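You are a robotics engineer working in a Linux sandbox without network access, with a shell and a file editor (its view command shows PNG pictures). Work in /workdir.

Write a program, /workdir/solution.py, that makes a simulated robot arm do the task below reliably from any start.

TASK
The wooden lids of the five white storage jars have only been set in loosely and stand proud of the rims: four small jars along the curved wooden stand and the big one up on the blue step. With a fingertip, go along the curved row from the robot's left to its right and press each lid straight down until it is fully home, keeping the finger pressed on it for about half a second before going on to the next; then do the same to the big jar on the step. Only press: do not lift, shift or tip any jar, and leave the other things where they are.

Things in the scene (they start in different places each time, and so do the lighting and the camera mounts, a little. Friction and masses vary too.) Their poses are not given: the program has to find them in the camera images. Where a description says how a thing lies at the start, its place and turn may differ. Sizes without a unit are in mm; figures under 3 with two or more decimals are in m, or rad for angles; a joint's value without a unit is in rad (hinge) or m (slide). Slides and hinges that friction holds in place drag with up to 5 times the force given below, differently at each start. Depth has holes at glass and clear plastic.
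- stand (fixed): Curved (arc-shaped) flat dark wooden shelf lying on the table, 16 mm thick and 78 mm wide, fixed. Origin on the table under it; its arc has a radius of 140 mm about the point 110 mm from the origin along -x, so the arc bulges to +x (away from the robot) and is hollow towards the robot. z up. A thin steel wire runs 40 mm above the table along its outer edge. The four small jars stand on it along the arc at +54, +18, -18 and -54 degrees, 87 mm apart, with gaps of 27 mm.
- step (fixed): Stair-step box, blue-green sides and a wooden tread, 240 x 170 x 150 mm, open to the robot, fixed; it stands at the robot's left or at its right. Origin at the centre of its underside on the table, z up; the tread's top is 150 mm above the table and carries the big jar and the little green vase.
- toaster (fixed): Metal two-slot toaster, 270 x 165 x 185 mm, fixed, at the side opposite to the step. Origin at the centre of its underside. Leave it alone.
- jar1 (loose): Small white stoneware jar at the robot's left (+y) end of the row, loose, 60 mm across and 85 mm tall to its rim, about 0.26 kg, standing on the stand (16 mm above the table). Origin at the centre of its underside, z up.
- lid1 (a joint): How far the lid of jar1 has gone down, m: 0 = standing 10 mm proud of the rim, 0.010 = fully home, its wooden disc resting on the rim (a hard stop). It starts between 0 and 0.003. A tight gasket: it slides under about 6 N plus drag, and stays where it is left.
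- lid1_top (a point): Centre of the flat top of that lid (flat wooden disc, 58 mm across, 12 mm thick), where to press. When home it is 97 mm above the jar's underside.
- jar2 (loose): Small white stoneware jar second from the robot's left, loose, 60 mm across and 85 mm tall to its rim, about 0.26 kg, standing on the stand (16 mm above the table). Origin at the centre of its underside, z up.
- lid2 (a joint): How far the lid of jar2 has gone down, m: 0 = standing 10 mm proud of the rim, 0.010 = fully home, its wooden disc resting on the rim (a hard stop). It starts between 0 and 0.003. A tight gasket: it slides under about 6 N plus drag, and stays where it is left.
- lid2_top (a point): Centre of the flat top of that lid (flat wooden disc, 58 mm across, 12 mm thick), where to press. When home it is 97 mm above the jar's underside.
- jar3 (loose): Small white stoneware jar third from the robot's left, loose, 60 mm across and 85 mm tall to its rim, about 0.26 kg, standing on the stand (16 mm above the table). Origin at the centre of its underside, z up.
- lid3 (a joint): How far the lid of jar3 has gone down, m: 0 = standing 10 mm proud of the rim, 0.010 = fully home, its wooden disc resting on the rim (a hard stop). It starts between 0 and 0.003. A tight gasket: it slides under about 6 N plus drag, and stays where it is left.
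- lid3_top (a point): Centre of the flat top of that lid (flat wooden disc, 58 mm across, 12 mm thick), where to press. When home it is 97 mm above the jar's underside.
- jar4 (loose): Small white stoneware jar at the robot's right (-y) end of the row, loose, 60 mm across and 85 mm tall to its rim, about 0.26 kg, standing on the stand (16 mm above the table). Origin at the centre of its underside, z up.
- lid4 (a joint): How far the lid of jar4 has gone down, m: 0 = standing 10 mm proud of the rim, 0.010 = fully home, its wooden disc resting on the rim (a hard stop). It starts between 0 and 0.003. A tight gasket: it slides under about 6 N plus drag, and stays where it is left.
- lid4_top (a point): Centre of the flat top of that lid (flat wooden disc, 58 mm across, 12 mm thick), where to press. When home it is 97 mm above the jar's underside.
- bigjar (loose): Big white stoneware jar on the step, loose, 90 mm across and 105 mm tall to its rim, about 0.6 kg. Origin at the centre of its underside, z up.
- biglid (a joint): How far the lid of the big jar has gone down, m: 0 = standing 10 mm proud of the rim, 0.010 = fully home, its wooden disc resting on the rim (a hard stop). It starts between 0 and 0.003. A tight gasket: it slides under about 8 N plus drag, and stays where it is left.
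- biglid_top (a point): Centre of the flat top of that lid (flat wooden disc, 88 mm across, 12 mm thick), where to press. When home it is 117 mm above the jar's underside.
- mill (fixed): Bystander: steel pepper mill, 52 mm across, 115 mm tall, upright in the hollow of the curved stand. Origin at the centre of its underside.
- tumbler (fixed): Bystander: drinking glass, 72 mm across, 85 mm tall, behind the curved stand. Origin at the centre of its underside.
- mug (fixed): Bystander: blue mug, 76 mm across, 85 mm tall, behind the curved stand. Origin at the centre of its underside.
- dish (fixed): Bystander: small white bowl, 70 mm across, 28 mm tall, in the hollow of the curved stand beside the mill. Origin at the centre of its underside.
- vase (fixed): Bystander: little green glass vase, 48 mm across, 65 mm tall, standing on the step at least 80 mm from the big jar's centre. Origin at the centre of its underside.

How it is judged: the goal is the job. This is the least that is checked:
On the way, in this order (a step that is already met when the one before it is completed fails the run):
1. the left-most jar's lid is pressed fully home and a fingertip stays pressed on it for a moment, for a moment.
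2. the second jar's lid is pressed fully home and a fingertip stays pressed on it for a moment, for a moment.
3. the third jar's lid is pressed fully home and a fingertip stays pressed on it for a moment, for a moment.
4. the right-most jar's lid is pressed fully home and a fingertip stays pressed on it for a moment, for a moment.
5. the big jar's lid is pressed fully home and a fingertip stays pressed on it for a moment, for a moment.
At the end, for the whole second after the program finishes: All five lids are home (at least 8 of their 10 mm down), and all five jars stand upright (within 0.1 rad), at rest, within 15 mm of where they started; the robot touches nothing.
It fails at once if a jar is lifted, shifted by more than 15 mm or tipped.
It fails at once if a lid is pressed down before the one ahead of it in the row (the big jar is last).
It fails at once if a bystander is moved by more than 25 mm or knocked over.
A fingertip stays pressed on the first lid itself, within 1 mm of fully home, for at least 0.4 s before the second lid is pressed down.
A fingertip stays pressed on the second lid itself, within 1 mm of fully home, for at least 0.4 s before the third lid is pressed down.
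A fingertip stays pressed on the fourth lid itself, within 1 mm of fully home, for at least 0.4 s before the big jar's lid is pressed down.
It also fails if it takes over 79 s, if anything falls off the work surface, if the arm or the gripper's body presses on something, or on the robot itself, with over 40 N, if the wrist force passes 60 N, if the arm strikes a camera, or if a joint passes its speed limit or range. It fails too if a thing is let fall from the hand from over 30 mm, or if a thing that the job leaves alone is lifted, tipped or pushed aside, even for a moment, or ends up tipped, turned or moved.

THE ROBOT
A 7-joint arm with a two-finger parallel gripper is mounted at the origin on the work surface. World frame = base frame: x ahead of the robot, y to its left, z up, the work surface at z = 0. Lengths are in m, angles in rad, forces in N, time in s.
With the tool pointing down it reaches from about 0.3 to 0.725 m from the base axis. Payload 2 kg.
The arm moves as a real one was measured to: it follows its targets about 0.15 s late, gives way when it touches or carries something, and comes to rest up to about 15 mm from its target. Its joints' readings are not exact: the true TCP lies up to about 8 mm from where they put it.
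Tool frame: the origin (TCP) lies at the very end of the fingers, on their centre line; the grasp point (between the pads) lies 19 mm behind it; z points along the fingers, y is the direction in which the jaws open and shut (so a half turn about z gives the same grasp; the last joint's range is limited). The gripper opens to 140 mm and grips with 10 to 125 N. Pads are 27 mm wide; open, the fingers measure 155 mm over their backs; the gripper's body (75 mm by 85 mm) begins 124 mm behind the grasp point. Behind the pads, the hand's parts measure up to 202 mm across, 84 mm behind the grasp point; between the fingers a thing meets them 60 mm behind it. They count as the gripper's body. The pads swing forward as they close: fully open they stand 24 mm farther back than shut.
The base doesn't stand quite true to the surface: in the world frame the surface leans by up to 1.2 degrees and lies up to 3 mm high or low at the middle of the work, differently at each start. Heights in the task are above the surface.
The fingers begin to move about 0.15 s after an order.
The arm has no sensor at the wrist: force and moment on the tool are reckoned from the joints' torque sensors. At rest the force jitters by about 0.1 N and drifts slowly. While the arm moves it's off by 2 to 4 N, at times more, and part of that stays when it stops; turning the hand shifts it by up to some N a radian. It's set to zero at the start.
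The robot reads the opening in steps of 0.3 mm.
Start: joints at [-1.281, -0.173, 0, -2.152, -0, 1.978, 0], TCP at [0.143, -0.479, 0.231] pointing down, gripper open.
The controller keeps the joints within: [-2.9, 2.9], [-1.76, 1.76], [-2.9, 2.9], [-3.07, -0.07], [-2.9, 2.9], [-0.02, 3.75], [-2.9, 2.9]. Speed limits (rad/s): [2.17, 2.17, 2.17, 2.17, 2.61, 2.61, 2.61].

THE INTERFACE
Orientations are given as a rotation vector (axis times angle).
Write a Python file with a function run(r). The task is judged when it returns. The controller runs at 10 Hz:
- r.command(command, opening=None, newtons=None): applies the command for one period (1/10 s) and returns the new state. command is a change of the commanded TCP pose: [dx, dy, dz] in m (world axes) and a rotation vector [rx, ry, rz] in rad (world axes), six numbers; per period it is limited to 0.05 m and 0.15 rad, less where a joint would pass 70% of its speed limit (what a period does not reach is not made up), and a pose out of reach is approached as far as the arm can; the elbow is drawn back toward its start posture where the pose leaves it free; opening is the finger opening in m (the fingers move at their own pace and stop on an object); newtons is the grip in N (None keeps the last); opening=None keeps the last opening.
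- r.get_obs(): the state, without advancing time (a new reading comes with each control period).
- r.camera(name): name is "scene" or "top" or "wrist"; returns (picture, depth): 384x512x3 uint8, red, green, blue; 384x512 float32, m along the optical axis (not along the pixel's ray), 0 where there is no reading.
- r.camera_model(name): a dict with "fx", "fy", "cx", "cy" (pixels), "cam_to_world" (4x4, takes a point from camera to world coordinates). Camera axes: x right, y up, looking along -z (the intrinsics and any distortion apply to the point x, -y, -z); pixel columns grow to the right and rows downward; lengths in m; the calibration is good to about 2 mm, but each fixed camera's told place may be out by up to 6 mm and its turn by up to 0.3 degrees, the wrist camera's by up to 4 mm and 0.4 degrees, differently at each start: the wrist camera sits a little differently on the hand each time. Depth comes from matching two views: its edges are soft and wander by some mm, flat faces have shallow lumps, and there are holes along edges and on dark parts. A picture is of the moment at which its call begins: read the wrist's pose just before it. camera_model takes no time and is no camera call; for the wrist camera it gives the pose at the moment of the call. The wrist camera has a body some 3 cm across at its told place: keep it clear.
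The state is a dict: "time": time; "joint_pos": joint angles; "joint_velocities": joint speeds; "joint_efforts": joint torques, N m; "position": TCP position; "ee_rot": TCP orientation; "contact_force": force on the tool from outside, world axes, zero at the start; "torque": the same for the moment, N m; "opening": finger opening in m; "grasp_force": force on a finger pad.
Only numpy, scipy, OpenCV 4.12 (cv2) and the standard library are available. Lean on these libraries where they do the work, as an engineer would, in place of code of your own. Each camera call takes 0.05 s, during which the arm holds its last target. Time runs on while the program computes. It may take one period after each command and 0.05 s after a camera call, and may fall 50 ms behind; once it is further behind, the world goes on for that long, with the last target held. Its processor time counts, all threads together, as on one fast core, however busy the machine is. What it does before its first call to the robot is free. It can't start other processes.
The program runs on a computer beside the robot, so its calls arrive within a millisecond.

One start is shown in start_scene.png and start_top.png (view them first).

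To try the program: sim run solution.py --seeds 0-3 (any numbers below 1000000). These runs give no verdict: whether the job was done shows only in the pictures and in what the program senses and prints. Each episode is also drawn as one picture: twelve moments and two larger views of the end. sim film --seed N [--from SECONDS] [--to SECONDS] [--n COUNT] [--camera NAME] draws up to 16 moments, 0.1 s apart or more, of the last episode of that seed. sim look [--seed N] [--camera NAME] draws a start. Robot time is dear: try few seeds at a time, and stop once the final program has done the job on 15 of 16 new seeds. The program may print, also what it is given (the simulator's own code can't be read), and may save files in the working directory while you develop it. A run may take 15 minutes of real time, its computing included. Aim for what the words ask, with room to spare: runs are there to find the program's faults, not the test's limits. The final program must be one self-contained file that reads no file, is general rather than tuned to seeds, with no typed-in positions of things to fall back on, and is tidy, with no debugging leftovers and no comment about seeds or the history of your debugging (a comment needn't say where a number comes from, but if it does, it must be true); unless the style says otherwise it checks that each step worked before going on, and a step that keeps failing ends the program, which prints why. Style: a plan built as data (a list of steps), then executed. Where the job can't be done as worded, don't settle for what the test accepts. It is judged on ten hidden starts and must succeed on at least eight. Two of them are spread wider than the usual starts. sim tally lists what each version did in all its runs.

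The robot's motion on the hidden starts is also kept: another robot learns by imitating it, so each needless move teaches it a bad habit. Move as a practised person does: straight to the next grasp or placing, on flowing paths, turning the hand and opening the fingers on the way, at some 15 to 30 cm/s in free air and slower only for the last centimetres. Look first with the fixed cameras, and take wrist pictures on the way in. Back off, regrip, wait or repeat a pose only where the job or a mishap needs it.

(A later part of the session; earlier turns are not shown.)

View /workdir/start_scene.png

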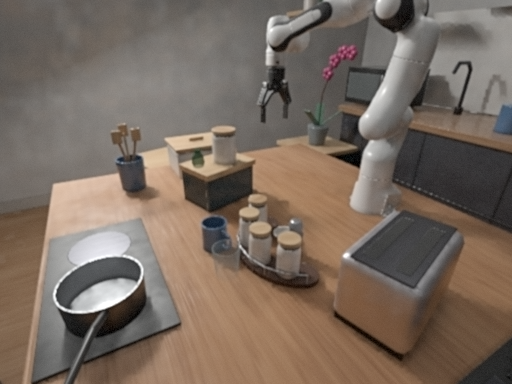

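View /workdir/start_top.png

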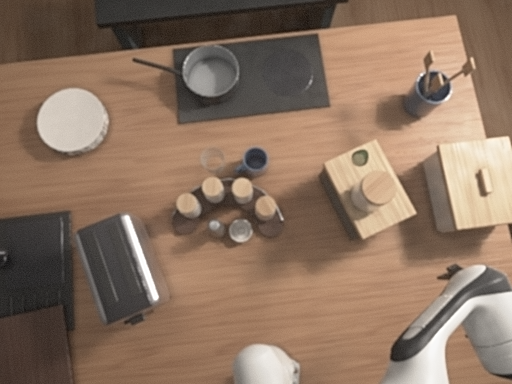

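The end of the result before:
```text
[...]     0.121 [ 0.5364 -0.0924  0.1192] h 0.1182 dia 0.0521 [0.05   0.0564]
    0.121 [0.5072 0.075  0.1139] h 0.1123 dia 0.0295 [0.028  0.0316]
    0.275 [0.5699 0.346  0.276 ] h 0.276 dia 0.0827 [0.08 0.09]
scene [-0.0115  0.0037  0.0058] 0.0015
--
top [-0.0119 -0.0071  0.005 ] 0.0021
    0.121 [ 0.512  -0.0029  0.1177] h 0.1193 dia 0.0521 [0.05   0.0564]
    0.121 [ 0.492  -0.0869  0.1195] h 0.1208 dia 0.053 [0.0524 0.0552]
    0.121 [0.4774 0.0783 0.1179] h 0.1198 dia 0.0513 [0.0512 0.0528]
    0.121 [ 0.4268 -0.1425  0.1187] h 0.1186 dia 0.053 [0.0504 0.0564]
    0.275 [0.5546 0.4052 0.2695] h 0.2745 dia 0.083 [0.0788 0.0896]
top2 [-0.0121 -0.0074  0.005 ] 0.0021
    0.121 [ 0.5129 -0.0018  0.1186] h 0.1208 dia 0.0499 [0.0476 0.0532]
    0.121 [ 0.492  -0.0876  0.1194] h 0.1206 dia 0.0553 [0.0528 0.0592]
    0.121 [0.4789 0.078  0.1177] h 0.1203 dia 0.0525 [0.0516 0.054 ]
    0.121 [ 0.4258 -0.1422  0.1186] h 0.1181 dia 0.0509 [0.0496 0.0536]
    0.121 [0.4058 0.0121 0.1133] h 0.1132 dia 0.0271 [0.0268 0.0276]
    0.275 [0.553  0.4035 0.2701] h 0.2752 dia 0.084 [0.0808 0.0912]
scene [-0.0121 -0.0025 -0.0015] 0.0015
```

```bash
cd /workdir; cat > exp.py <<'E'
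import numpy as np, cv2, pickle
from scipy.spatial.transform import Rotation as Rot
def cloud(m,z):
    v,u=np.mgrid[:384,:512];T=m['cam_to_world']
    return np.stack([(u-m['cx'])/m['fx']*z,-(v-m['cy'])/m['fy']*z,-z],-1)@T[:3,:3].T+T[:3,3]
def run(r):
    m=r.camera_model('top');im,z=r.camera('top');P=cloud(m,z)
    ok=(z>0)&(P[...,0]>.15)&(P[...,0]<.8)&(abs(P[...,1])<.5)&(abs(P[...,2])<.03)
    Q=P[ok][::5];A=np.c_[Q[:,:2],np.ones(len(Q))];k=np.ones(len(Q),bool)
    for t in (.01,.006,.004,.004):
        c=np.linalg.lstsq(A[k],Q[k,2],rcond=None)[0];k=abs(A@c-Q[:,2])<t
    H=P[...,2]-P[...,:2]@c[:2]-c[2];lids=[]
    for h in (.121,.275):
        M=((abs(H-h)<.014)&(z>0)&(np.hypot(P[...,0],P[...,1])<.8)).astype('u1')
        M=cv2.morphologyEx(M,cv2.MORPH_CLOSE,np.ones((3,3)));M=cv2.morphologyEx(M,cv2.MORPH_OPEN,np.ones((5,5)))
        N,L=cv2.connectedComponents(M);f=[]
        for i in range(1,N):
            s=(L==i)&(z>0)
            if (z[s]**2).sum()/m['fx']**2>.0014:f.append(P[s].mean(0))
        lids+=sorted(f,key=lambda p:-p[1])
    print(np.round(lids,4))
    S=dict(o=r.get_obs());S['p']=S['o']['position'].copy();S['R']=Rot.from_rotvec(S['o']['ee_rot']);log=[];pics=[]
    down=Rot.from_rotvec([np.pi,0,0])
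    def go(p,R=None,tag=''):
        R=S['R'] if R is None else R
        S['o']=r.command(np.r_[p-S['p'],(R*S['R'].inv()).as_rotvec()],0.0,60);S['p']=p.copy();S['R']=R
        log.append((tag,p.copy(),S['o']))
    def pic():
        o=r.get_obs();m=r.camera_model('wrist');pics.append((o,m)+tuple(r.camera('wrist')))
    def bez(C,T,R=None,shots=()):
        C=np.array([S['p']]+C);R0=S['R'];w=np.zeros(3) if R is None else (R*R0.inv()).as_rotvec();n=int(T*10)
        for i in range(1,n+1):
            t=i/n;s=t*t*(3-2*t);B=np.array([(1-s)**3,3*s*(1-s)**2,3*s*s*(1-s),s**3])
            go(B@C,Rot.from_rotvec(w*s)*R0,'move')
            if n-i in shots:pic()
    up=np.array([0,0,1.])
    for j in (0,1,4):
        l=lids[j]
        if j==0: bez([S['p']+[.08,.15,.12],l+up*.25,l+up*.025],3.6,down,(14,11,8,5,0))
        elif j==4: bez([S['p']+up*.25,l+up*.15,l+up*.025],2.2,None,(9,6,3))
        else: bez([S['p']+up*.01,l+up*.035,l+up*.025],.8)
        for i in range(5):go(S['p'],tag='wait')
        f0=S['o']['contact_force'].copy()
        for i in range(60):
            go(S['p']-up*.002,tag='down')
            if S['o']['contact_force'][2]-f0[2]>38:break
        for i in range(5):go(S['p'],tag='hold')
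        for i in range(30):
            go(S['p']+up*.01,tag='up')
            if S['p'][2]>l[2]+.02:break
    for i in range(3):go(S['p'],tag='wait')
    pickle.dump((lids,c,log,pics),open('data/e.pkl','wb'))
    for t,p,o in log:print('%5.2f %-5s'%(o['time'],t),(p*1e3).round(1),((o['position']-p)*1e3).round(1),'z %.1f'%(o['position'][2]*1e3),o['contact_force'].round(1),round(o['opening'],4))
E
sim run exp.py --seeds 0 > e.txt; cat e.txt | cut -c1-150; ls pics
```

```text
seed 0: ran (25.23 s, 0.18 s of it while the program computed)
  peaks (forces smoothed over 0.04 s; joint_speed as a share of its limit): {'wrist_N': 42.36, 'joint_speed': 0.28}
  printed:
    [[ 0.5485  0.1317  0.1271]
     [ 0.557   0.048   0.1263]
     [ 0.5163 -0.0292  0.1253]
     [ 0.4382 -0.0637  0.1238]
     [ 0.5564 -0.2763  0.2753]]
     0.33 move  [ 143.2 -477.3  231.4] [-0.5 -1.  -0.8] z 230.5 [-0.1 -0.1 -0. ] 0.1399
     0.43 move  [ 144.8 -474.2  233.7] [-2.2 -4.1 -3.2] z 230.6 [-0.2 -0.4 -0.3] 0.13
     0.53 move  [ 147.6 -469.1  237.5] [-4.1 -8.9 -7. ] z 230.6 [-0.6 -0.4 -0.6] 0.1051
     0.63 move  [ 151.7 -461.8  242.5] [ -5.2 -15.4 -10.9] z 231.6 [-0.5 -1.  -1.2] 0.0801
     0.73 move  [ 157.2 -452.2  248.6] [ -6.  -20.9 -13.1] z 235.6 [-0.2 -0.1 -2.2] 0.0552
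     0.83 move  [ 164.2 -440.2  255.6] [ -7.5 -25.4 -13.2] z 242.4 [-1.1  0.   0.2] 0.0303
     0.93 move  [ 172.9 -425.6  263.2] [ -9.9 -29.4 -12.9] z 250.3 [-1.  -1.  -1.1] 0.0051
     1.03 move  [ 183.5 -408.2  271.2] [-13.  -33.3 -12.6] z 258.6 [-1.  -0.2 -0.4] 0.0
     1.13 move  [ 195.9 -388.2  279.3] [-16.  -37.2 -12.5] z 266.9 [-1.8 -0.1 -1.5] 0.0
     1.23 move  [ 210.3 -365.5  287.4] [-18.1 -40.8 -12.1] z 275.3 [-1.6 -1.3 -1.2] 0.0
     1.33 move  [ 226.5 -340.2  295.1] [-19.9 -44.  -11.3] z 283.8 [-2.9 -0.6 -0.1] 0.0
     1.43 move  [ 244.4 -312.5  302.3] [-21.7 -46.9 -10.2] z 292.1 [-2.8  0.  -0.4] 0.0
     1.53 move  [ 264.  -282.8  308.6] [-23.4 -49.3  -8.7] z 299.9 [-4.2 -0.6 -0.1] 0.0
     1.63 move  [ 284.9 -251.2  313.9] [-25.  -51.1  -7. ] z 306.9 [-2.6 -0.8 -0.4] 0.0
     1.73 move  [ 306.8 -218.4  317.9] [-26.3 -52.2  -5.2] z 312.7 [-3.  -0.3 -1. ] 0.0
     1.83 move  [ 329.5 -184.8  320.5] [-27.2 -52.7  -3.3] z 317.1 [-3.9 -0.2 -0.3] 0.0
     1.93 move  [ 352.5 -150.8  321.4] [-28.  -52.7  -1.9] z 319.5 [-3.8 -0.   0.1] 0.0
     2.03 move  [ 375.5 -117.   320.7] [-29.7 -51.5  -1.5] z 319.2 [-4.6  0.2 -1.1] 0.0
     2.13 move  [398.1 -84.1 318.2] [-33.5 -49.1   0.5] z 318.7 [-4.5  0.1 -2. ] 0.0
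     2.23 move  [419.9 -52.4 313.8] [-38.3 -46.1   4.5] z 318.3 [-6.7  0.1 -0.6] 0.0
     2.33 move  [440.6 -22.6 307.7] [-40.3 -44.2   8.5] z 316.2 [-5.5 -0.5 -0.9] 0.0
     2.43 move  [459.8   5.1 299.7] [-39.2 -42.3  11.2] z 311.0 [-6.2 -0.5  0.6] 0.0
     2.58 move  [477.2  30.2 290.2] [-29.5 -25.9   9. ] z 299.2 [-4.4  1.  -0.6] 0.0
     2.68 move  [492.7  52.4 279.2] [-32.  -30.1  13.2] z 292.4 [-6.8 -2.6 -0.6] 0.0
     2.78 move  [506.2  71.6 266.9] [-31.1 -29.8  17.2] z 284.1 [-6.7 -1.8 -0.3] 0.0
     2.93 move  [517.5  87.8 253.7] [-24.2 -16.1  13.5] z 267.2 [-5.3  0.6 -0.7] 0.0
     3.03 move  [526.8 101.  239.8] [-24.7 -18.1  17.7] z 257.5 [-6.  -1.7 -0.4] 0.0
     3.13 move  [534.  111.3 225.6] [-22.8 -17.7  20.7] z 246.3 [-6.6 -3.7 -0.2] 0.0
     3.28 move  [539.5 119.  211.6] [-17.9  -9.   14.5] z 226.1 [-7.3 -1.3 -0. ] 0.0
     3.38 move  [543.3 124.5 198.1] [-16.9  -8.   17.2] z 215.3 [-7.3 -2.6  0.5] 0.0
     3.48 move  [545.9 128.  185.5] [-15.1  -6.4  18.6] z 204.1 [-8.7 -1.7  0.9] 0.0
     3.63 move  [547.3 130.1 174.4] [-11.8  -1.9  12.8] z 187.2 [-7.5 -3.2 -1.5] 0.0
     3.73 move  [548.1 131.2 165.1] [-10.3  -1.2  13.7] z 178.8 [-7.4 -2.4 -1. ] 0.0
     3.83 move  [548.4 131.6 158.1] [-9.1 -0.7 12.4] z 170.4 [-7.5 -3.5  0.2] 0.0
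     3.93 move  [548.5 131.7 153.7] [-8.7 -0.1  8.5] z 162.2 [-8.6 -2.5 -0.1] 0.0
     4.03 move  [548.5 131.7 152.1] [-8.5  0.3  3.7] z 155.9 [-8.4 -1.9 -0. ] 0.0
     4.18 wait  [548.5 131.7 152.1] [-7.9  0.4  0.4] z 152.5 [-8.2 -2.2 -0.1] 0.0
     4.28 wait  [548.5 131.7 152.1] [-7.4  0.4  0.2] z 152.4 [-7.7 -2.2  0.2] 0.0
     4.38 wait  [548.5 131.7 152.1] [-7.1  0.1  0. ] z 152.1 [-8.1 -2.4 -0.5] 0.0
     4.48 wait  [548.5 131.7 152.1] [-6.9 -0.2 -0.3] z 151.9 [-7.9 -2.3 -0.2] 0.0
     4.58 wait  [548.5 131.7 152.1] [-6.8 -0.4 -0.6] z 151.6 [-7.8 -2.5 -0.1] 0.0
     4.68 down  [548.5 131.7 150.1] [-6.7 -0.7  1.2] z 151.3 [-8.3 -2.5 -0.1] 0.0
     4.78 down  [548.5 131.7 148.1] [-6.5 -1.   2.9] z 151.1 [-8.2 -2.5 -0.1] 0.0
     4.88 down  [548.5 131.7 146.1] [-6.5 -1.3  4.3] z 150.4 [-8.1 -2.5 -0. ] 0.0
     4.98 down  [548.5 131.7 144.1] [-6.8 -1.7  4.8] z 148.9 [-8.2 -2.7 -0.5] 0.0
     5.08 down  [548.5 131.7 142.1] [-7.2 -2.   4.9] z 147.1 [-8.1 -2.8 -0.1] 0.0
     5.18 down  [548.5 131.7 140.1] [-7.4 -2.1  4.9] z 145.1 [-8.8 -3.5  0.3] 0.0
     5.28 down  [548.5 131.7 138.1] [-7.3 -2.2  4.9] z 143.0 [-8.4 -3.6  0.3] 0.0
     5.38 down  [548.5 131.7 136.1] [-7.3 -2.3  4.8] z 141.0 [-8.2 -2.8  0.4] 0.0
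     5.48 down  [548.5 131.7 134.1] [-7.2 -2.3  4.8] z 138.9 [-8.1 -3.4  0.1] 0.0
     5.58 down  [548.5 131.7 132.1] [-7.2 -2.4  4.8] z 136.9 [-8.1 -3.5 -0.1] 0.0
     5.68 down  [548.5 131.7 130.1] [-7.1 -2.5  4.8] z 134.9 [-8.1 -3.8 -0.1] 0.0
     5.78 down  [548.5 131.7 128.1] [-7.1 -2.5  4.8] z 133.0 [-7.8 -3.4 -0. ] 0.0
     5.88 down  [548.5 131.7 126.1] [-7.1 -2.6  4.8] z 131.0 [-7.5 -3.1 -0.1] 0.0
     5.98 down  [548.5 131.7 124.1] [-6.7 -2.6  5.5] z 129.7 [-8.6 -3.6  4. ] 0.0
     6.08 down  [548.5 131.7 122.1] [-6.5 -2.6  7.5] z 129.6 [-9.3 -3.2  6.9] 0.0
     6.18 down  [548.5 131.7 120.1] [-6.3 -2.6  9.4] z 129.6 [-9.9 -3.3 10.1] 0.0
     6.28 down  [548.5 131.7 118.1] [-6.  -2.6 11.4] z 129.5 [-10.1  -3.3  11. ] 0.0
     6.38 down  [548.5 131.7 116.1] [-5.9 -2.7 13.3] z 129.5 [-10.   -3.1  11.1] 0.0
     6.48 down  [548.5 131.7 114.1] [-5.9 -2.7 15.2] z 129.3 [-10.   -2.9  11.5] 0.0
     6.58 down  [548.5 131.7 112.1] [-6.  -2.8 16.5] z 128.6 [-10.1  -2.6  11.7] 0.0
     6.68 down  [548.5 131.7 110.1] [-6.4 -2.8 17.1] z 127.2 [-10.1  -2.   11.8] 0.0
     6.78 down  [548.5 131.7 108.1] [-6.7 -2.8 17.6] z 125.7 [-10.6  -2.   11.7] 0.0
     6.88 down  [548.5 131.7 106.1] [-6.8 -2.7 17.9] z 124.0 [-10.4  -1.3  11.6] 0.0
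     6.98 down  [548.5 131.7 104.1] [-6.8 -2.7 18. ] z 122.1 [-11.1  -1.5  12. ] 0.0
     7.08 down  [548.5 131.7 102.1] [-6.8 -2.7 17.9] z 120.0 [-11.   -1.7  11.8] 0.0
     7.18 down  [548.5 131.7 100.1] [-6.5 -2.6 19.3] z 119.5 [-12.3  -1.9  16.6] 0.0
     7.28 down  [548.5 131.7  98.1] [-6.4 -2.7 21.3] z 119.4 [-12.7  -1.5  19.7] 0.0
     7.38 down  [548.5 131.7  96.1] [-6.4 -2.7 23.2] z 119.4 [-13.1  -1.9  21.4] 0.0
     7.48 down  [548.5 131.7  94.1] [-6.3 -2.7 25.2] z 119.3 [-13.4  -1.9  23. ] 0.0
     7.58 down  [548.5 131.7  92.1] [-6.3 -2.7 27.2] z 119.3 [-13.7  -1.8  24.7] 0.0
     7.68 down  [548.5 131.7  90.1] [-6.3 -2.7 29.1] z 119.3 [-14.   -1.7  26.2] 0.0
     7.78 down  [548.5 131.7  88.1] [-6.3 -2.7 31.1] z 119.2 [-14.2  -1.5  27.3] 0.0
     7.88 down  [548.5 131.7  86.1] [-6.3 -2.7 33. ] z 119.2 [-14.7  -1.6  29.6] 0.0
     7.98 down  [548.5 131.7  84.1] [-6.3 -2.7 35. ] z 119.1 [-15.1  -1.7  31.6] 0.0
     8.08 down  [548.5 131.7  82.1] [-6.3 -2.7 36.9] z 119.1 [-15.5  -1.6  33.7] 0.0
     8.18 down  [548.5 131.7  80.1] [-6.3 -2.7 38.9] z 119.0 [-16.   -1.7  35.8] 0.0
     8.28 down  [548.5 131.7  78.1] [-6.3 -2.7 40.8] z 118.9 [-16.6  -1.8  37.9] 0.0
     8.38 hold  [548.5 131.7  78.1] [-6.3 -2.7 40.8] z 118.9 [-17.   -1.9  39.8] 0.0
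     8.48 hold  [548.5 131.7  78.1] [-6.3 -2.7 40.7] z 118.8 [-17.2  -2.   40.6] 0.0
     8.58 hold  [548.5 131.7  78.1] [-6.3 -2.7 40.7] z 118.9 [-17.3  -2.   41. ] 0.0
     8.68 hold  [548.5 131.7  78.1] [-6.3 -2.7 40.7] z 118.9 [-17.3  -2.   41. ] 0.0
     8.78 hold  [548.5 131.7  78.1] [-6.3 -2.7 40.7] z 118.8 [-17.2  -2.   40.9] 0.0
     8.88 up    [548.5 131.7  88.1] [-6.3 -2.7 30.8] z 118.9 [-16.7  -1.9  38. ] 0.0
     8.98 up    [548.5 131.7  98.1] [-6.2 -2.7 21. ] z 119.2 [-14.9  -1.8  29.6] 0.0
     9.08 up    [548.5 131.7 108.1] [-6.  -2.8 11.3] z 119.4 [-13.1  -1.7  20.4] 0.0
     9.18 up    [548.5 131.7 118.1] [-5.5 -3.   1.7] z 119.8 [-11.3  -1.6  11.2] 0.0
     9.28 up    [548.5 131.7 128.1] [-4.7 -3.5 -7.8] z 120.3 [-9.7 -1.9  3.2] 0.0
     9.38 up    [548.5 131.7 138.1] [ -2.4  -4.3 -16.1] z 122.1 [-8.1 -2.4 -1.9] 0.0
     9.48 up    [548.5 131.7 148.1] [  3.3  -4.1 -20.3] z 127.8 [-7.  -3.7 -2.5] 0.0
     9.58 move  [548.5 131.3 149.4] [  6.9  -3.2 -12.1] z 137.3 [-8.2 -3.4 -0.6] 0.0
     9.68 move  [549.  126.2 152.3] [ 6.8  1.8 -6.7] z 145.6 [-8.  -4.2 -0.1] 0.0
     9.78 move  [550.5 111.9 155.4] [ 4.4 13.4 -6.4] z 149.0 [-8.3 -3.3 -0.7] 0.0
     9.88 move  [552.7  89.9 157.2] [ 2.9 26.  -6.8] z 150.4 [-8.5 -1.9 -0.1] 0.0
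     9.98 move  [555.   67.8 157. ] [ 3.2 29.1 -5.3] z 151.7 [-8.1 -2.7 -0.6] 0.0
    10.08 move  [556.4  53.5 155. ] [ 5.  18.  -2.1] z 152.9 [-7.5 -1.9 -0.2] 0.0
    10.18 move  [556.9  48.5 152.5] [6.5 1.3 0.4] z 152.9 [-6.9 -5.  -0.5] 0.0
    10.28 move  [557.   48.  151.3] [ 6.  -8.1  0.5] z 151.7 [-7.  -5.8 -0.7] 0.0
    10.38 wait  [557.   48.  151.3] [ 4.3 -8.  -1.1] z 150.1 [-7.6 -3.7 -0.4] 0.0
    10.48 wait  [557.   48.  151.3] [ 3.3 -6.5 -1.9] z 149.4 [-7.3 -2.8 -0.6] 0.0
    10.58 wait  [557.   48.  151.3] [ 3.3 -6.1 -1.9] z 149.4 [-7.5 -3.1 -0.4] 0.0
    10.68 wait  [557.   48.  151.3] [ 3.3 -6.1 -1.9] z 149.4 [-7.3 -3.3 -0.4] 0.0
    10.78 wait  [557.   48.  151.3] [ 3.3 -6.1 -1.9] z 149.4 [-7.4 -3.3 -0.2] 0.0
    10.88 down  [557.   48.  149.3] [ 3.3 -6.1  0.1] z 149.4 [-7.5 -3.1 -0.1] 0.0
    10.98 down  [557.   48.  147.3] [ 2.9 -6.2  1.7] z 149.0 [-7.1 -3.1 -0.4] 0.0
    11.08 down  [557.   48.  145.3] [ 1.5 -6.3  2.4] z 147.7 [-7.5 -3.3 -0.8] 0.0
    11.18 down  [557.   48.  143.3] [-0.3 -6.4  2.8] z 146.1 [-7.8 -3.5 -1.1] 0.0
    11.28 down  [557.   48.  141.3] [-1.9 -6.6  3.3] z 144.6 [-8.4 -3.5 -1.3] 0.0
    11.38 down  [557.   48.  139.3] [-3.4 -6.7  4. ] z 143.2 [-8.7 -3.1 -0.9] 0.0
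    11.48 down  [557.   48.  137.3] [-4.9 -6.7  4.6] z 141.9 [-8.3 -3.3 -1.3] 0.0
    11.58 down  [557.   48.  135.3] [-6.1 -6.8  5. ] z 140.3 [-7.8 -2.8 -0.9] 0.0
    11.68 down  [557.   48.  133.3] [-6.6 -6.8  5.1] z 138.4 [-7.9 -3.  -0.3] 0.0
    11.78 down  [557.   48.  131.3] [-6.6 -6.7  5. ] z 136.2 [-7.4 -3.1 -0.4] 0.0
    11.88 down  [557.   48.  129.3] [-6.6 -6.7  4.8] z 134.1 [-7.2 -3.3 -0.5] 0.0
    11.98 down  [557.   48.  127.3] [-6.6 -6.6  4.8] z 132.0 [-6.9 -3.3 -0.6] 0.0
    12.08 down  [557.   48.  125.3] [-6.6 -6.6  4.8] z 130.0 [-7.1 -3.3 -0.5] 0.0
    12.18 down  [557.   48.  123.3] [-6.6 -6.6  4.9] z 128.1 [-7.6 -3.2  1. ] 0.0
    12.28 down  [557.   48.  121.3] [-6.3 -6.5  6.7] z 127.9 [-8.4 -3.3  3.1] -0.0
    12.38 down  [557.   48.  119.3] [-6.4 -6.5  8.6] z 127.9 [-8.9 -3.1  4.9] -0.0
    12.48 down  [557.   48.  117.3] [-6.4 -6.5 10.5] z 127.8 [-8.8 -3.1  6.2] -0.0
    12.58 down  [557.   48.  115.3] [-6.5 -6.5 11.8] z 127.1 [-8.5 -2.9  6.4] -0.0
    12.68 down  [557.   48.  113.3] [-6.6 -6.4 12.5] z 125.7 [-8.6 -3.1  6.5] -0.0
    12.78 down  [557.   48.  111.3] [-6.6 -6.4 12.7] z 124.0 [-8.1 -2.5  6.9] -0.0
    12.88 down  [557.   48.  109.3] [-6.6 -6.4 12.7] z 121.9 [-8.3 -2.9  7.1] -0.0
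    12.98 down  [557.   48.  107.3] [-6.6 -6.4 12.6] z 119.8 [-8.2 -3.6  7.2] -0.0
    13.08 down  [557.   48.  105.3] [-6.3 -6.3 13.4] z 118.7 [-9.  -3.5 13.3] 0.0
    13.18 down  [557.   48.  103.3] [-6.3 -6.3 15.4] z 118.7 [-9.8 -3.6 12.6] 0.0
    13.28 down  [557.   48.  101.3] [-6.3 -6.3 17.4] z 118.6 [-9.9 -3.9 14.3] 0.0
    13.38 down  [557.   48.   99.3] [-6.4 -6.3 19.3] z 118.6 [-10.4  -3.8  16.1] 0.0
    13.48 down  [557.   48.   97.3] [-6.4 -6.3 21.3] z 118.5 [-11.1  -3.8  18.3] 0.0
    13.58 down  [557.   48.   95.3] [-6.4 -6.3 23.2] z 118.4 [-11.5  -3.8  20.4] 0.0
    13.68 down  [557.   48.   93.3] [-6.3 -6.3 25.1] z 118.4 [-12.   -4.   22.4] 0.0
    13.78 down  [557.   48.   91.3] [-6.3 -6.3 27.1] z 118.3 [-12.3  -4.   24.4] 0.0
    13.88 down  [557.   48.   89.3] [-6.3 -6.3 29. ] z 118.3 [-12.8  -4.   26.5] 0.0
    13.98 down  [557.   48.   87.3] [-6.2 -6.3 30.9] z 118.2 [-13.5  -4.   28.7] 0.0
    14.08 down  [557.   48.   85.3] [-6.2 -6.3 32.9] z 118.2 [-14.   -4.1  30.7] 0.0
    14.18 down  [557.   48.   83.3] [-6.2 -6.3 34.8] z 118.1 [-14.4  -4.1  32.8] 0.0
    14.28 down  [557.   48.   81.3] [-6.2 -6.3 36.8] z 118.0 [-15.   -4.2  34.8] 0.0
    14.38 down  [557.   48.   79.3] [-6.2 -6.2 38.7] z 118.0 [-15.5  -4.3  36.8] 0.0
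    14.48 down  [557.   48.   77.3] [-6.2 -6.2 40.6] z 117.9 [-16.   -4.4  38.9] 0.0
    14.58 hold  [557.   48.   77.3] [-6.2 -6.2 40.6] z 117.9 [-16.4  -4.4  40.4] 0.0
    14.68 hold  [557.   48.   77.3] [-6.2 -6.2 40.6] z 117.9 [-16.4  -4.5  40.5] 0.0
    14.78 hold  [557.   48.   77.3] [-6.2 -6.2 40.6] z 117.9 [-16.4  -4.5  40.5] 0.0
    14.88 hold  [557.   48.   77.3] [-6.2 -6.2 40.6] z 117.9 [-16.4  -4.5  40.4] 0.0
    14.98 hold  [557.   48.   77.3] [-6.2 -6.2 40.6] z 117.9 [-16.4  -4.5  40.4] 0.0
    15.08 up    [557.   48.   87.3] [-6.2 -6.2 30.7] z 117.9 [-16.1  -4.5  38.9] 0.0
    15.18 up    [557.   48.   97.3] [-6.1 -6.2 20.9] z 118.2 [-14.3  -4.3  29.9] 0.0
    15.28 up    [557.   48.  107.3] [-6.  -6.2 11.2] z 118.4 [-12.3  -4.2  21.1] 0.0
    15.38 up    [557.   48.  117.3] [-5.6 -6.1  1.6] z 118.8 [-10.7  -4.2  11.5] 0.0
    15.48 up    [557.   48.  127.3] [-5.  -6.  -7.9] z 119.4 [-9.2 -3.8  2. ] -0.0
    15.58 up    [557.   48.  137.3] [ -3.1  -5.6 -16.2] z 121.0 [-7.9 -4.  -1.6] -0.0
    15.68 up    [557.   48.  147.3] [  2.8  -5.  -20.3] z 127.0 [-6.3 -2.5 -1.9] -0.0
    15.78 move  [557.   48.  151.7] [  6.6  -4.6 -15.2] z 136.6 [-7.2 -2.5 -1.9] -0.0
    15.88 move  [557.   47.5 164.4] [  7.1  -4.2 -18.2] z 146.1 [-8.5 -2.3 -1. ] -0.0
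    15.98 move  [557.   45.6 183.6] [  6.5  -2.4 -28.5] z 155.1 [-8.2 -1.7 -2.6] -0.0
    16.08 move  [557.   41.  207.6] [  7.    1.6 -38.3] z 169.3 [-7.6 -1.8 -2.7] -0.0
    16.18 move  [556.9  32.7 234.5] [  8.1   7.4 -43.3] z 191.2 [-6.7 -2.9 -2.6] -0.0
    16.28 move  [556.9  19.5 262.4] [  8.6  14.  -43.3] z 219.1 [-8.5 -1.6 -1.7] -0.0
    16.38 move  [556.9   1.2 289.5] [  7.9  20.8 -40.5] z 249.0 [-7.8 -1.8 -1.8] -0.0
    16.48 move  [556.8 -22.3 314.4] [  6.7  27.  -36.3] z 278.1 [-7.2 -1.2 -1.1] -0.0
    16.58 move  [556.8 -50.1 335.7] [  5.4  32.3 -31.4] z 304.3 [-8.  -1.8 -0.6] -0.0
    16.68 move  [556.7 -81.3 352.6] [  3.8  36.2 -25.5] z 327.0 [-7.8 -2.2 -0.8] -0.0
    16.78 move  [ 556.7 -114.1  364.4] [  0.6  38.3 -17.8] z 346.6 [-7.6 -2.9 -1.4] -0.0
    16.88 move  [ 556.6 -147.   371.1] [-2.1 38.  -9.7] z 361.4 [-7.  -3.6  1.1] -0.0
    16.98 move  [ 556.6 -178.2  372.7] [-3.6 35.5 -2.9] z 369.8 [-7.6 -3.2  0.5] -0.0
    17.13 move  [ 556.5 -206.   369.7] [-3.8 20.5  1.4] z 371.1 [-8.4 -4.9  0.3] 0.0
    17.23 move  [ 556.5 -229.5  362.8] [-2.5 25.9  5.1] z 367.9 [-7.7 -2.4 -0.2] -0.0
    17.33 move  [ 556.4 -247.8  353.1] [-2.5 23.4  9.8] z 362.8 [-7.1 -3.  -0.5] -0.0
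    17.48 move  [ 556.4 -261.   341.5] [-6.7  8.7  8.9] z 350.4 [-8.8 -6.4 -1.4] 0.0
    17.58 move  [ 556.4 -269.3  329.5] [-8.6  8.8 12.9] z 342.4 [-8.5 -3.6 -1.7] 0.0
    17.68 move  [ 556.4 -273.9  318.1] [-9.5  6.7 15.5] z 333.6 [-8.9 -3.  -0.6] -0.0
    17.83 move  [ 556.4 -275.8  308.8] [-8.4 -0.1  9.6] z 318.4 [-8.3 -2.4 -0.6] 0.0
    17.93 move  [ 556.4 -276.3  302.6] [-7.8 -1.9  8.5] z 311.0 [-7.2 -3.1  0. ] 0.0
    18.03 move  [ 556.4 -276.3  300.3] [-7.4 -2.1  4.6] z 304.9 [-6.7 -3.1  0.9] 0.0
    18.13 wait  [ 556.4 -276.3  300.3] [-6.8 -1.7  0.2] z 300.6 [-6.7 -2.6  0.1] 0.0
    18.23 wait  [ 556.4 -276.3  300.3] [-6.3 -1.5 -1.2] z 299.1 [-7.5 -3.2 -0.1] 0.0
    18.33 wait  [ 556.4 -276.3  300.3] [-5.8 -1.5 -1.3] z 299.1 [-7.3 -3.6 -0.2] 0.0
    18.43 wait  [ 556.4 -276.3  300.3] [-5.6 -1.4 -1.4] z 299.0 [-7.5 -3.7  0.2] 0.0
    18.53 wait  [ 556.4 -276.3  300.3] [-5.4 -1.2 -1.5] z 298.8 [-7.3 -3.7  0.6] 0.0
    18.63 down  [ 556.4 -276.3  298.3] [-5.2 -0.9  0.4] z 298.7 [-7.4 -3.6  0.1] 0.0
    18.73 down  [ 556.4 -276.3  296.3] [-5.  -0.7  2.2] z 298.5 [-7.8 -3.5  0.2] 0.0
    18.83 down  [ 556.4 -276.3  294.3] [-4.8 -0.5  2.9] z 297.2 [-7.7 -3.4  0.2] 0.0
    18.93 down  [ 556.4 -276.3  292.3] [-4.7 -0.3  2.7] z 295.0 [-6.7 -4.1  0.1] 0.0
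    19.03 down  [ 556.4 -276.3  290.3] [-4.6 -0.1  2.4] z 292.7 [-6.7 -4.2  0. ] 0.0
    19.13 down  [ 556.4 -276.3  288.3] [-4.4  0.1  2.2] z 290.6 [-6.6 -3.8  0. ] 0.0
    19.23 down  [ 556.4 -276.3  286.3] [-4.2  0.3  2.2] z 288.5 [-7.1 -3.   0.1] 0.0
    19.33 down  [ 556.4 -276.3  284.3] [-4.1  0.4  2.2] z 286.5 [-7.8 -3.4 -0.3] 0.0
    19.43 down  [ 556.4 -276.3  282.3] [-3.9  0.6  2.2] z 284.5 [-7.6 -3.3 -0.6] 0.0
    19.53 down  [ 556.4 -276.3  280.3] [-3.8  0.7  2.1] z 282.5 [-7.  -3.   0.1] 0.0
    19.63 down  [ 556.4 -276.3  278.3] [-3.7  0.9  2.1] z 280.4 [-6.8 -2.3  0.5] 0.0
    19.73 down  [ 556.4 -276.3  276.3] [-3.6  1.   2.1] z 278.4 [-7.1 -2.5  1. ] 0.0
    19.83 down  [ 556.4 -276.3  274.3] [-3.4  1.   3.2] z 277.5 [-7.7 -2.6  2.1] -0.0
    19.93 down  [ 556.4 -276.3  272.3] [-3.4  1.   5.1] z 277.4 [-8.6 -2.4  5.6] -0.0
    20.03 down  [ 556.4 -276.3  270.3] [-3.4  1.   7. ] z 277.3 [-9.  -2.3  7.6] -0.0
    20.13 down  [ 556.4 -276.3  268.3] [-3.4  1.1  8.9] z 277.2 [-9.3 -2.1  9.2] -0.0
    20.23 down  [ 556.4 -276.3  266.3] [-3.4  1.1 10.8] z 277.1 [-9.5 -2.2 10.7] -0.0
    20.33 down  [ 556.4 -276.3  264.3] [-3.4  1.1 12.7] z 277.0 [-9.7 -2.3 12.4] -0.0
    20.43 down  [ 556.4 -276.3  262.3] [-3.4  1.2 14.3] z 276.7 [-9.4 -2.7 12.6] 0.0
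    20.53 down  [ 556.4 -276.3  260.3] [-3.4  1.2 14.9] z 275.2 [-9.2 -2.8 12.8] 0.0
    20.63 down  [ 556.4 -276.3  258.3] [-3.4  1.2 14.8] z 273.2 [-9.2 -2.7 12.2] 0.0
    20.73 down  [ 556.4 -276.3  256.3] [-3.4  1.3 14.7] z 271.0 [-9.2 -2.4 12.8] 0.0
    20.83 down  [ 556.4 -276.3  254.3] [-3.3  1.2 14.9] z 269.2 [-11.2  -2.1  19.3] 0.0
    20.93 down  [ 556.4 -276.3  252.3] [-3.4  1.3 16.9] z 269.2 [-10.6  -2.5  15.7] 0.0
    21.03 down  [ 556.4 -276.3  250.3] [-3.4  1.3 18.8] z 269.1 [-10.8  -2.4  17.5] 0.0
    21.13 down  [ 556.4 -276.3  248.3] [-3.4  1.3 20.7] z 269.0 [-11.1  -2.6  19.2] 0.0
    21.23 down  [ 556.4 -276.3  246.3] [-3.4  1.4 22.6] z 269.0 [-11.5  -2.5  21.1] 0.0
    21.33 down  [ 556.4 -276.3  244.3] [-3.4  1.4 24.6] z 268.9 [-11.8  -2.2  22.9] 0.0
    21.43 down  [ 556.4 -276.3  242.3] [-3.5  1.4 26.5] z 268.8 [-12.   -2.   24.5] 0.0
    21.53 down  [ 556.4 -276.3  240.3] [-3.5  1.4 28.4] z 268.8 [-12.4  -1.9  26.1] 0.0
    21.63 down  [ 556.4 -276.3  238.3] [-3.5  1.4 30.4] z 268.7 [-12.5  -1.9  27.4] 0.0
    21.73 down  [ 556.4 -276.3  236.3] [-3.5  1.5 32.3] z 268.6 [-12.7  -1.6  29.1] 0.0
    21.83 down  [ 556.4 -276.3  234.3] [-3.5  1.5 34.2] z 268.5 [-12.9  -1.4  31. ] 0.0
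    21.93 down  [ 556.4 -276.3  232.3] [-3.6  1.5 36.1] z 268.5 [-13.1  -1.4  32.9] 0.0
    22.03 down  [ 556.4 -276.3  230.3] [-3.6  1.5 38.1] z 268.4 [-13.5  -1.2  34.6] 0.0
    22.13 down  [ 556.4 -276.3  228.3] [-3.6  1.5 40. ] z 268.3 [-13.7  -1.1  36.1] 0.0
    22.23 down  [ 556.4 -276.3  226.3] [-3.6  1.5 42. ] z 268.3 [-14.1  -0.9  37.8] 0.0
    22.33 down  [ 556.4 -276.3  224.3] [-3.6  1.5 43.9] z 268.2 [-14.2  -0.8  39.4] 0.0
    22.43 hold  [ 556.4 -276.3  224.3] [-3.7  1.5 43.9] z 268.2 [-14.3  -0.5  40.7] 0.0
    22.53 hold  [ 556.4 -276.3  224.3] [-3.7  1.6 43.9] z 268.2 [-14.2  -0.6  40.6] 0.0
    22.63 hold  [ 556.4 -276.3  224.3] [-3.7  1.6 43.9] z 268.2 [-14.3  -0.7  40.6] 0.0
    22.73 hold  [ 556.4 -276.3  224.3] [-3.7  1.6 43.8] z 268.2 [-14.3  -0.7  40.6] 0.0
    22.83 hold  [ 556.4 -276.3  224.3] [-3.7  1.6 43.8] z 268.2 [-14.2  -0.6  40.7] 0.0
    22.93 up    [ 556.4 -276.3  234.3] [-3.7  1.6 33.9] z 268.2 [-13.7  -0.9  38. ] 0.0
    23.03 up    [ 556.4 -276.3  244.3] [-3.6  1.5 24.2] z 268.5 [-11.9  -2.   30.6] 0.0
    23.13 up    [ 556.4 -276.3  254.3] [-3.5  1.5 14.5] z 268.8 [-11.7  -2.1  22.5] 0.0
    23.23 up    [ 556.4 -276.3  264.3] [-3.2  1.3  4.8] z 269.2 [-12.3  -1.7  14.6] 0.0
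    23.33 up    [ 556.4 -276.3  274.3] [-2.9  1.3 -4.8] z 269.6 [-9.8 -2.9  4.2] 0.0
    23.43 up    [ 556.4 -276.3  284.3] [ -1.5   1.7 -13.6] z 270.7 [-8.1 -2.4 -1.2] 0.0
    23.53 up    [ 556.4 -276.3  294.3] [  1.5   2.  -17.4] z 276.9 [-7.5 -2.6 -1.6] 0.0
    23.63 up    [ 556.4 -276.3  304.3] [  2.9   1.7 -16.7] z 287.6 [-8.1 -4.1 -1.4] 0.0
    23.73 wait  [ 556.4 -276.3  304.3] [ 3.1  1.2 -5.6] z 298.8 [-8.  -4.3 -0.5] 0.0
    23.83 wait  [ 556.4 -276.3  304.3] [2.7 1.1 1. ] z 305.3 [-7.5 -3.5 -0.6] 0.0
    23.93 wait  [ 556.4 -276.3  304.3] [1.9 1.5 1.2] z 305.5 [-7.7 -3.  -1.5] 0.0
seed 0 drawn, picture: /workdir/pics/film_11_0.png
1 run
film_11_0.png
```

View /workdir/pics/film_11_0.png

```bash
cd /workdir; cat > w.py <<'E'
import pickle,numpy as np,cv2
from exp import cloud
from scipy.spatial.transform import Rotation as Rot
lids,c,log,pics=pickle.load(open('data/e.pkl','rb'))
ims=[]
for o,m,im,z in pics:
    P=cloud(m,z);H=P[...,2]-P[...,:2]@c[:2]-c[2]
    R=Rot.from_rotvec(o['ee_rot']).as_matrix()
    print(o['time'],o['position'].round(3),R[:,2].round(3),(R.T@(m['cam_to_world'][:3,3]-o['position'])).round(4))
    for l,rad in zip(lids,[.029]*4+[.044]):
        s=(np.hypot(*(P[...,:2]-l[:2]).transpose(2,0,1))<rad+.02)&(abs(P[...,2]-l[2])<.015)&(z>0)
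        if s.sum()>50:
            zz=np.median(P[s][:,2]);s&=abs(P[...,2]-zz)<.004
            print('    ',((P[s].mean(0)-l)*1e3).round(1),'dia',(2e3*np.sqrt((z[s]**2).sum()/m['fx']**2/np.pi)).round(1))
    h=cv2.applyColorMap(np.clip((H+.02)/.32*255,0,255).astype('u1'),cv2.COLORMAP_TURBO);h[z==0]=0
    ims.append(np.vstack([im[...,::-1],h]))
cv2.imwrite('d.png',cv2.resize(np.vstack([np.hstack(ims[:4]),np.hstack(ims[4:8])]),None,fx=.8,fy=.8))
for t,p,o in log[::6]:print(t,Rot.from_rotvec(o['ee_rot']).as_matrix()[:,2].round(3),o['torque'].round(2))
E
python3 w.py
```

View /workdir/d.png

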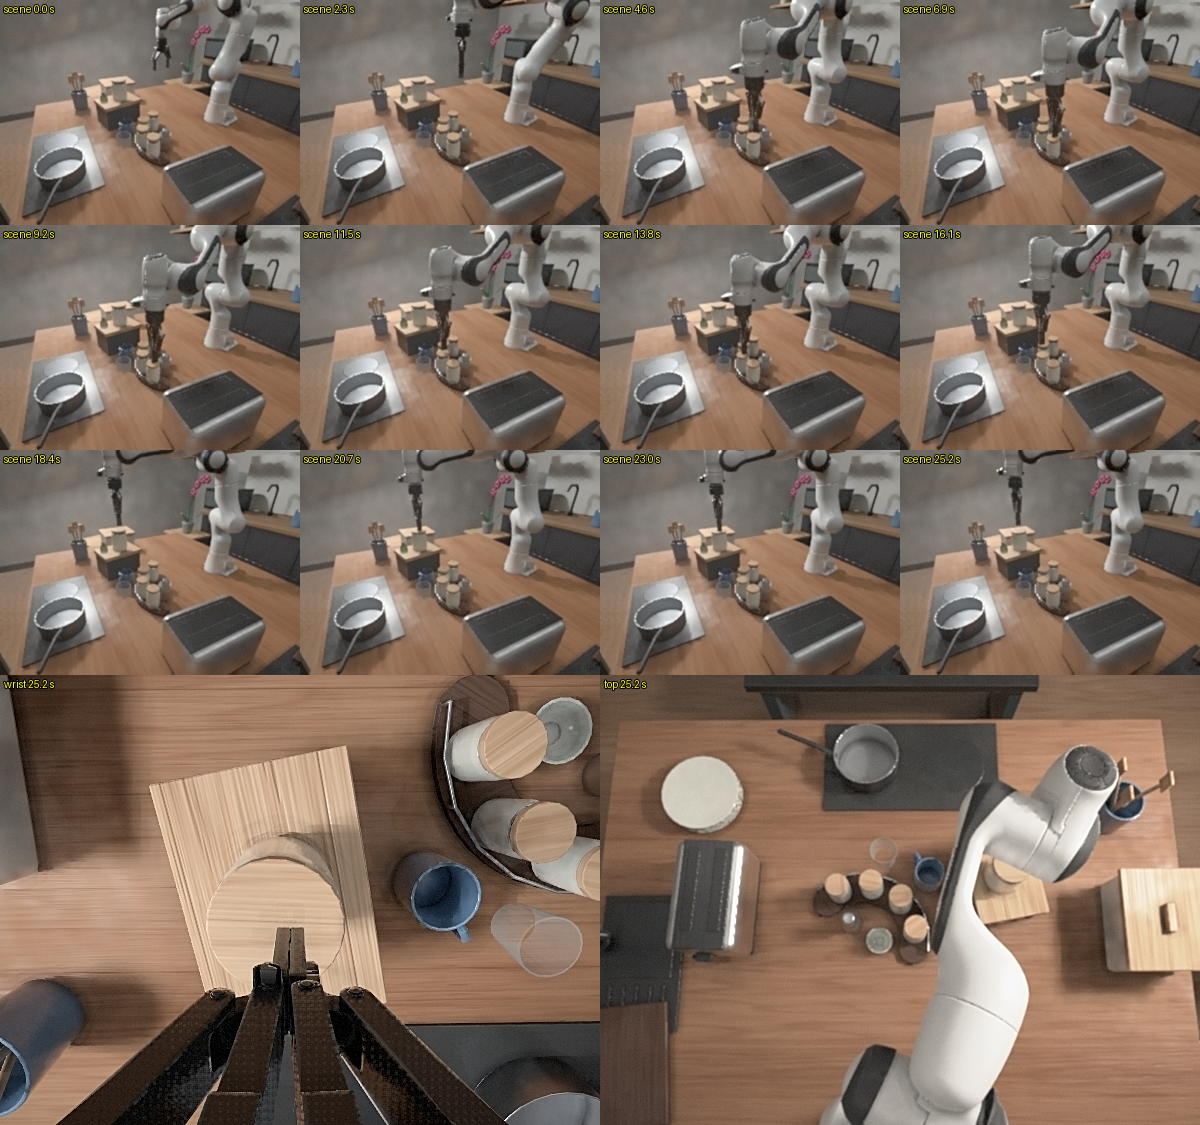

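```text
2.4333 [ 0.421 -0.037  0.311] [ 0.001 -0.026 -1.   ] [-0.0828 -0.0069 -0.2235]
     [-0.9 -7.8  1.7] dia 54.4
     [ 2.4 -9.4  2.6] dia 54.1
     [ 1.9 -6.8  4.4] dia 52.0
     [ 0.4 -8.7  4.5] dia 49.5
2.7833 [0.475 0.042 0.284] [ 0.001  0.01  -1.   ] [-0.0828 -0.0069 -0.2235]
     [ 1.6 -5.6  3. ] dia 53.4
     [2.3 3.2 3.7] dia 40.2
     [ 3.7 -5.2  5.1] dia 51.6
     [ 6.2 -7.1  4.9] dia 53.8
3.1333 [0.511 0.094 0.246] [-0.008  0.01  -1.   ] [-0.0828 -0.0069 -0.2235]
     [ 2.3 -3.3  3.3] dia 53.5
     [-0.8 -8.3  3.9] dia 42.1
     [ 6.6 -2.4  5.1] dia 54.2
     [ 7.5 -5.   4.6] dia 55.6
3.4833 [0.531 0.122 0.204] [-0.017  0.008 -1.   ] [-0.0828 -0.0069 -0.2235]
     [-2.7  4.8  3.3] dia 41.8
     [ 4.7 -2.8  3.7] dia 51.8
     [ 7.1 -0.6  4.9] dia 54.9
     [11.1  8.1  4.2] dia 40.8
4.0333 [0.54  0.132 0.156] [-0.027  0.009 -1.   ] [-0.0828 -0.0069 -0.2235]
     [-6.4 -0.5  3.2] dia 37.8
     [ 6.1 -0.9  3.6] dia 54.6
     [7.3 6.9 4.6] dia 48.4
16.9833 [ 0.553 -0.143  0.37 ] [ 0.033 -0.027 -0.999] [-0.0828 -0.0069 -0.2235]
     [  2.3 -11.1 -10.8] dia 55.8
     [  3.8 -10.3  -9.1] dia 55.4
     [ 4.2 -9.9  1.8] dia 54.5
     [  5.  -12.7   1.6] dia 55.0
     [ 3.6 -5.4  5.8] dia 82.1
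17.3333 [ 0.554 -0.224  0.363] [ 0.013 -0.028 -1.   ] [-0.0828 -0.0069 -0.2235]
     [  2.  -11.5 -11. ] dia 56.6
     [  1.7 -12.2  -0. ] dia 54.7
     [  3.3 -14.7   0.1] dia 56.0
     [ 2.3 -7.1  4.5] dia 82.9
17.6833 [ 0.547 -0.267  0.334] [-0.022 -0.011 -1.   ] [-0.0828 -0.0069 -0.2235]
     [  1.2 -19.8 -12. ] dia 46.4
     [  0.5 -12.   -0.9] dia 56.3
     [  1.8 -15.1  -0.9] dia 56.1
     [ -6.7 -11.2   3.6] dia 70.5
move [-0.     0.001 -1.   ] [-0.03 -0.   -0.01]
move [-0.007  0.    -1.   ] [-0.14  0.21 -0.02]
move [-0.015 -0.    -1.   ] [-0.14  0.72  0.05]
move [-0.004 -0.017 -1.   ] [-0.04  0.86  0.13]
move [ 0.001  0.01  -1.   ] [-0.38  1.17  0.26]
move [-0.017  0.008 -1.   ] [-0.35  1.41  0.37]
wait [-0.026  0.008 -1.   ] [-0.43  1.32  0.37]
down [-0.023  0.002 -1.   ] [-0.52  1.32  0.36]
down [-0.021 -0.002 -1.   ] [-0.54  1.34  0.38]
down [-0.02  -0.004 -1.   ] [-0.71  1.56  0.32]
down [-0.017 -0.008 -1.   ] [-0.45  2.18  0.3 ]
down [-0.012 -0.01  -1.   ] [-0.3   2.7   0.35]
down [-0.011 -0.013 -1.   ] [-0.22  3.58  0.28]
hold [-0.011 -0.015 -1.   ] [-0.37  4.65  0.27]
up [-0.01  -0.015 -1.   ] [-0.29  3.84  0.26]
move [ 0.015 -0.01  -1.   ] [-0.66  1.48  0.34]
move [ 0.011 -0.021 -1.   ] [-0.79  1.22  0.27]
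wait [ 0.003 -0.018 -1.   ] [-0.59  1.28  0.29]
down [-0.011 -0.019 -1.   ] [-0.59  1.44  0.35]
down [-0.019 -0.02  -1.   ] [-0.62  1.14  0.28]
down [-0.018 -0.02  -1.   ] [-0.61  1.68  0.26]
down [-0.015 -0.019 -1.   ] [-0.75  2.17  0.27]
down [-0.014 -0.019 -1.   ] [-0.9   3.05  0.25]
down [-0.014 -0.019 -1.   ] [-1.04  4.16  0.23]
hold [-0.013 -0.019 -1.   ] [-1.15  4.48  0.26]
up [-0.007 -0.018 -1.   ] [-0.74  1.34  0.29]
move [ 0.02  -0.017 -1.   ] [-0.63  1.23  0.26]
move [ 0.035 -0.02  -0.999] [-0.64  1.41  0.26]
move [-0.003 -0.021 -1.   ] [-1.1   1.52  0.32]
wait [-0.031 -0.007 -1.   ] [-0.5   1.08  0.32]
down [-0.025 -0.002 -1.   ] [-0.71  1.28  0.35]
down [-0.024  0.005 -1.   ] [-0.68  1.26  0.36]
down [-0.022  0.009 -1.   ] [-0.39  1.62  0.35]
down [-0.015  0.01  -1.   ] [-0.42  1.97  0.34]
down [-0.01   0.011 -1.   ] [-0.36  2.51  0.38]
down [-0.001  0.009 -1.   ] [-0.07  3.1   0.38]
down [ 0.006  0.006 -1.   ] [0.24 3.66 0.36]
up [ 0.009  0.005 -1.   ] [0.16 3.49 0.32]
up [ 0.019 -0.    -1.   ] [-0.58  1.33  0.35]
```

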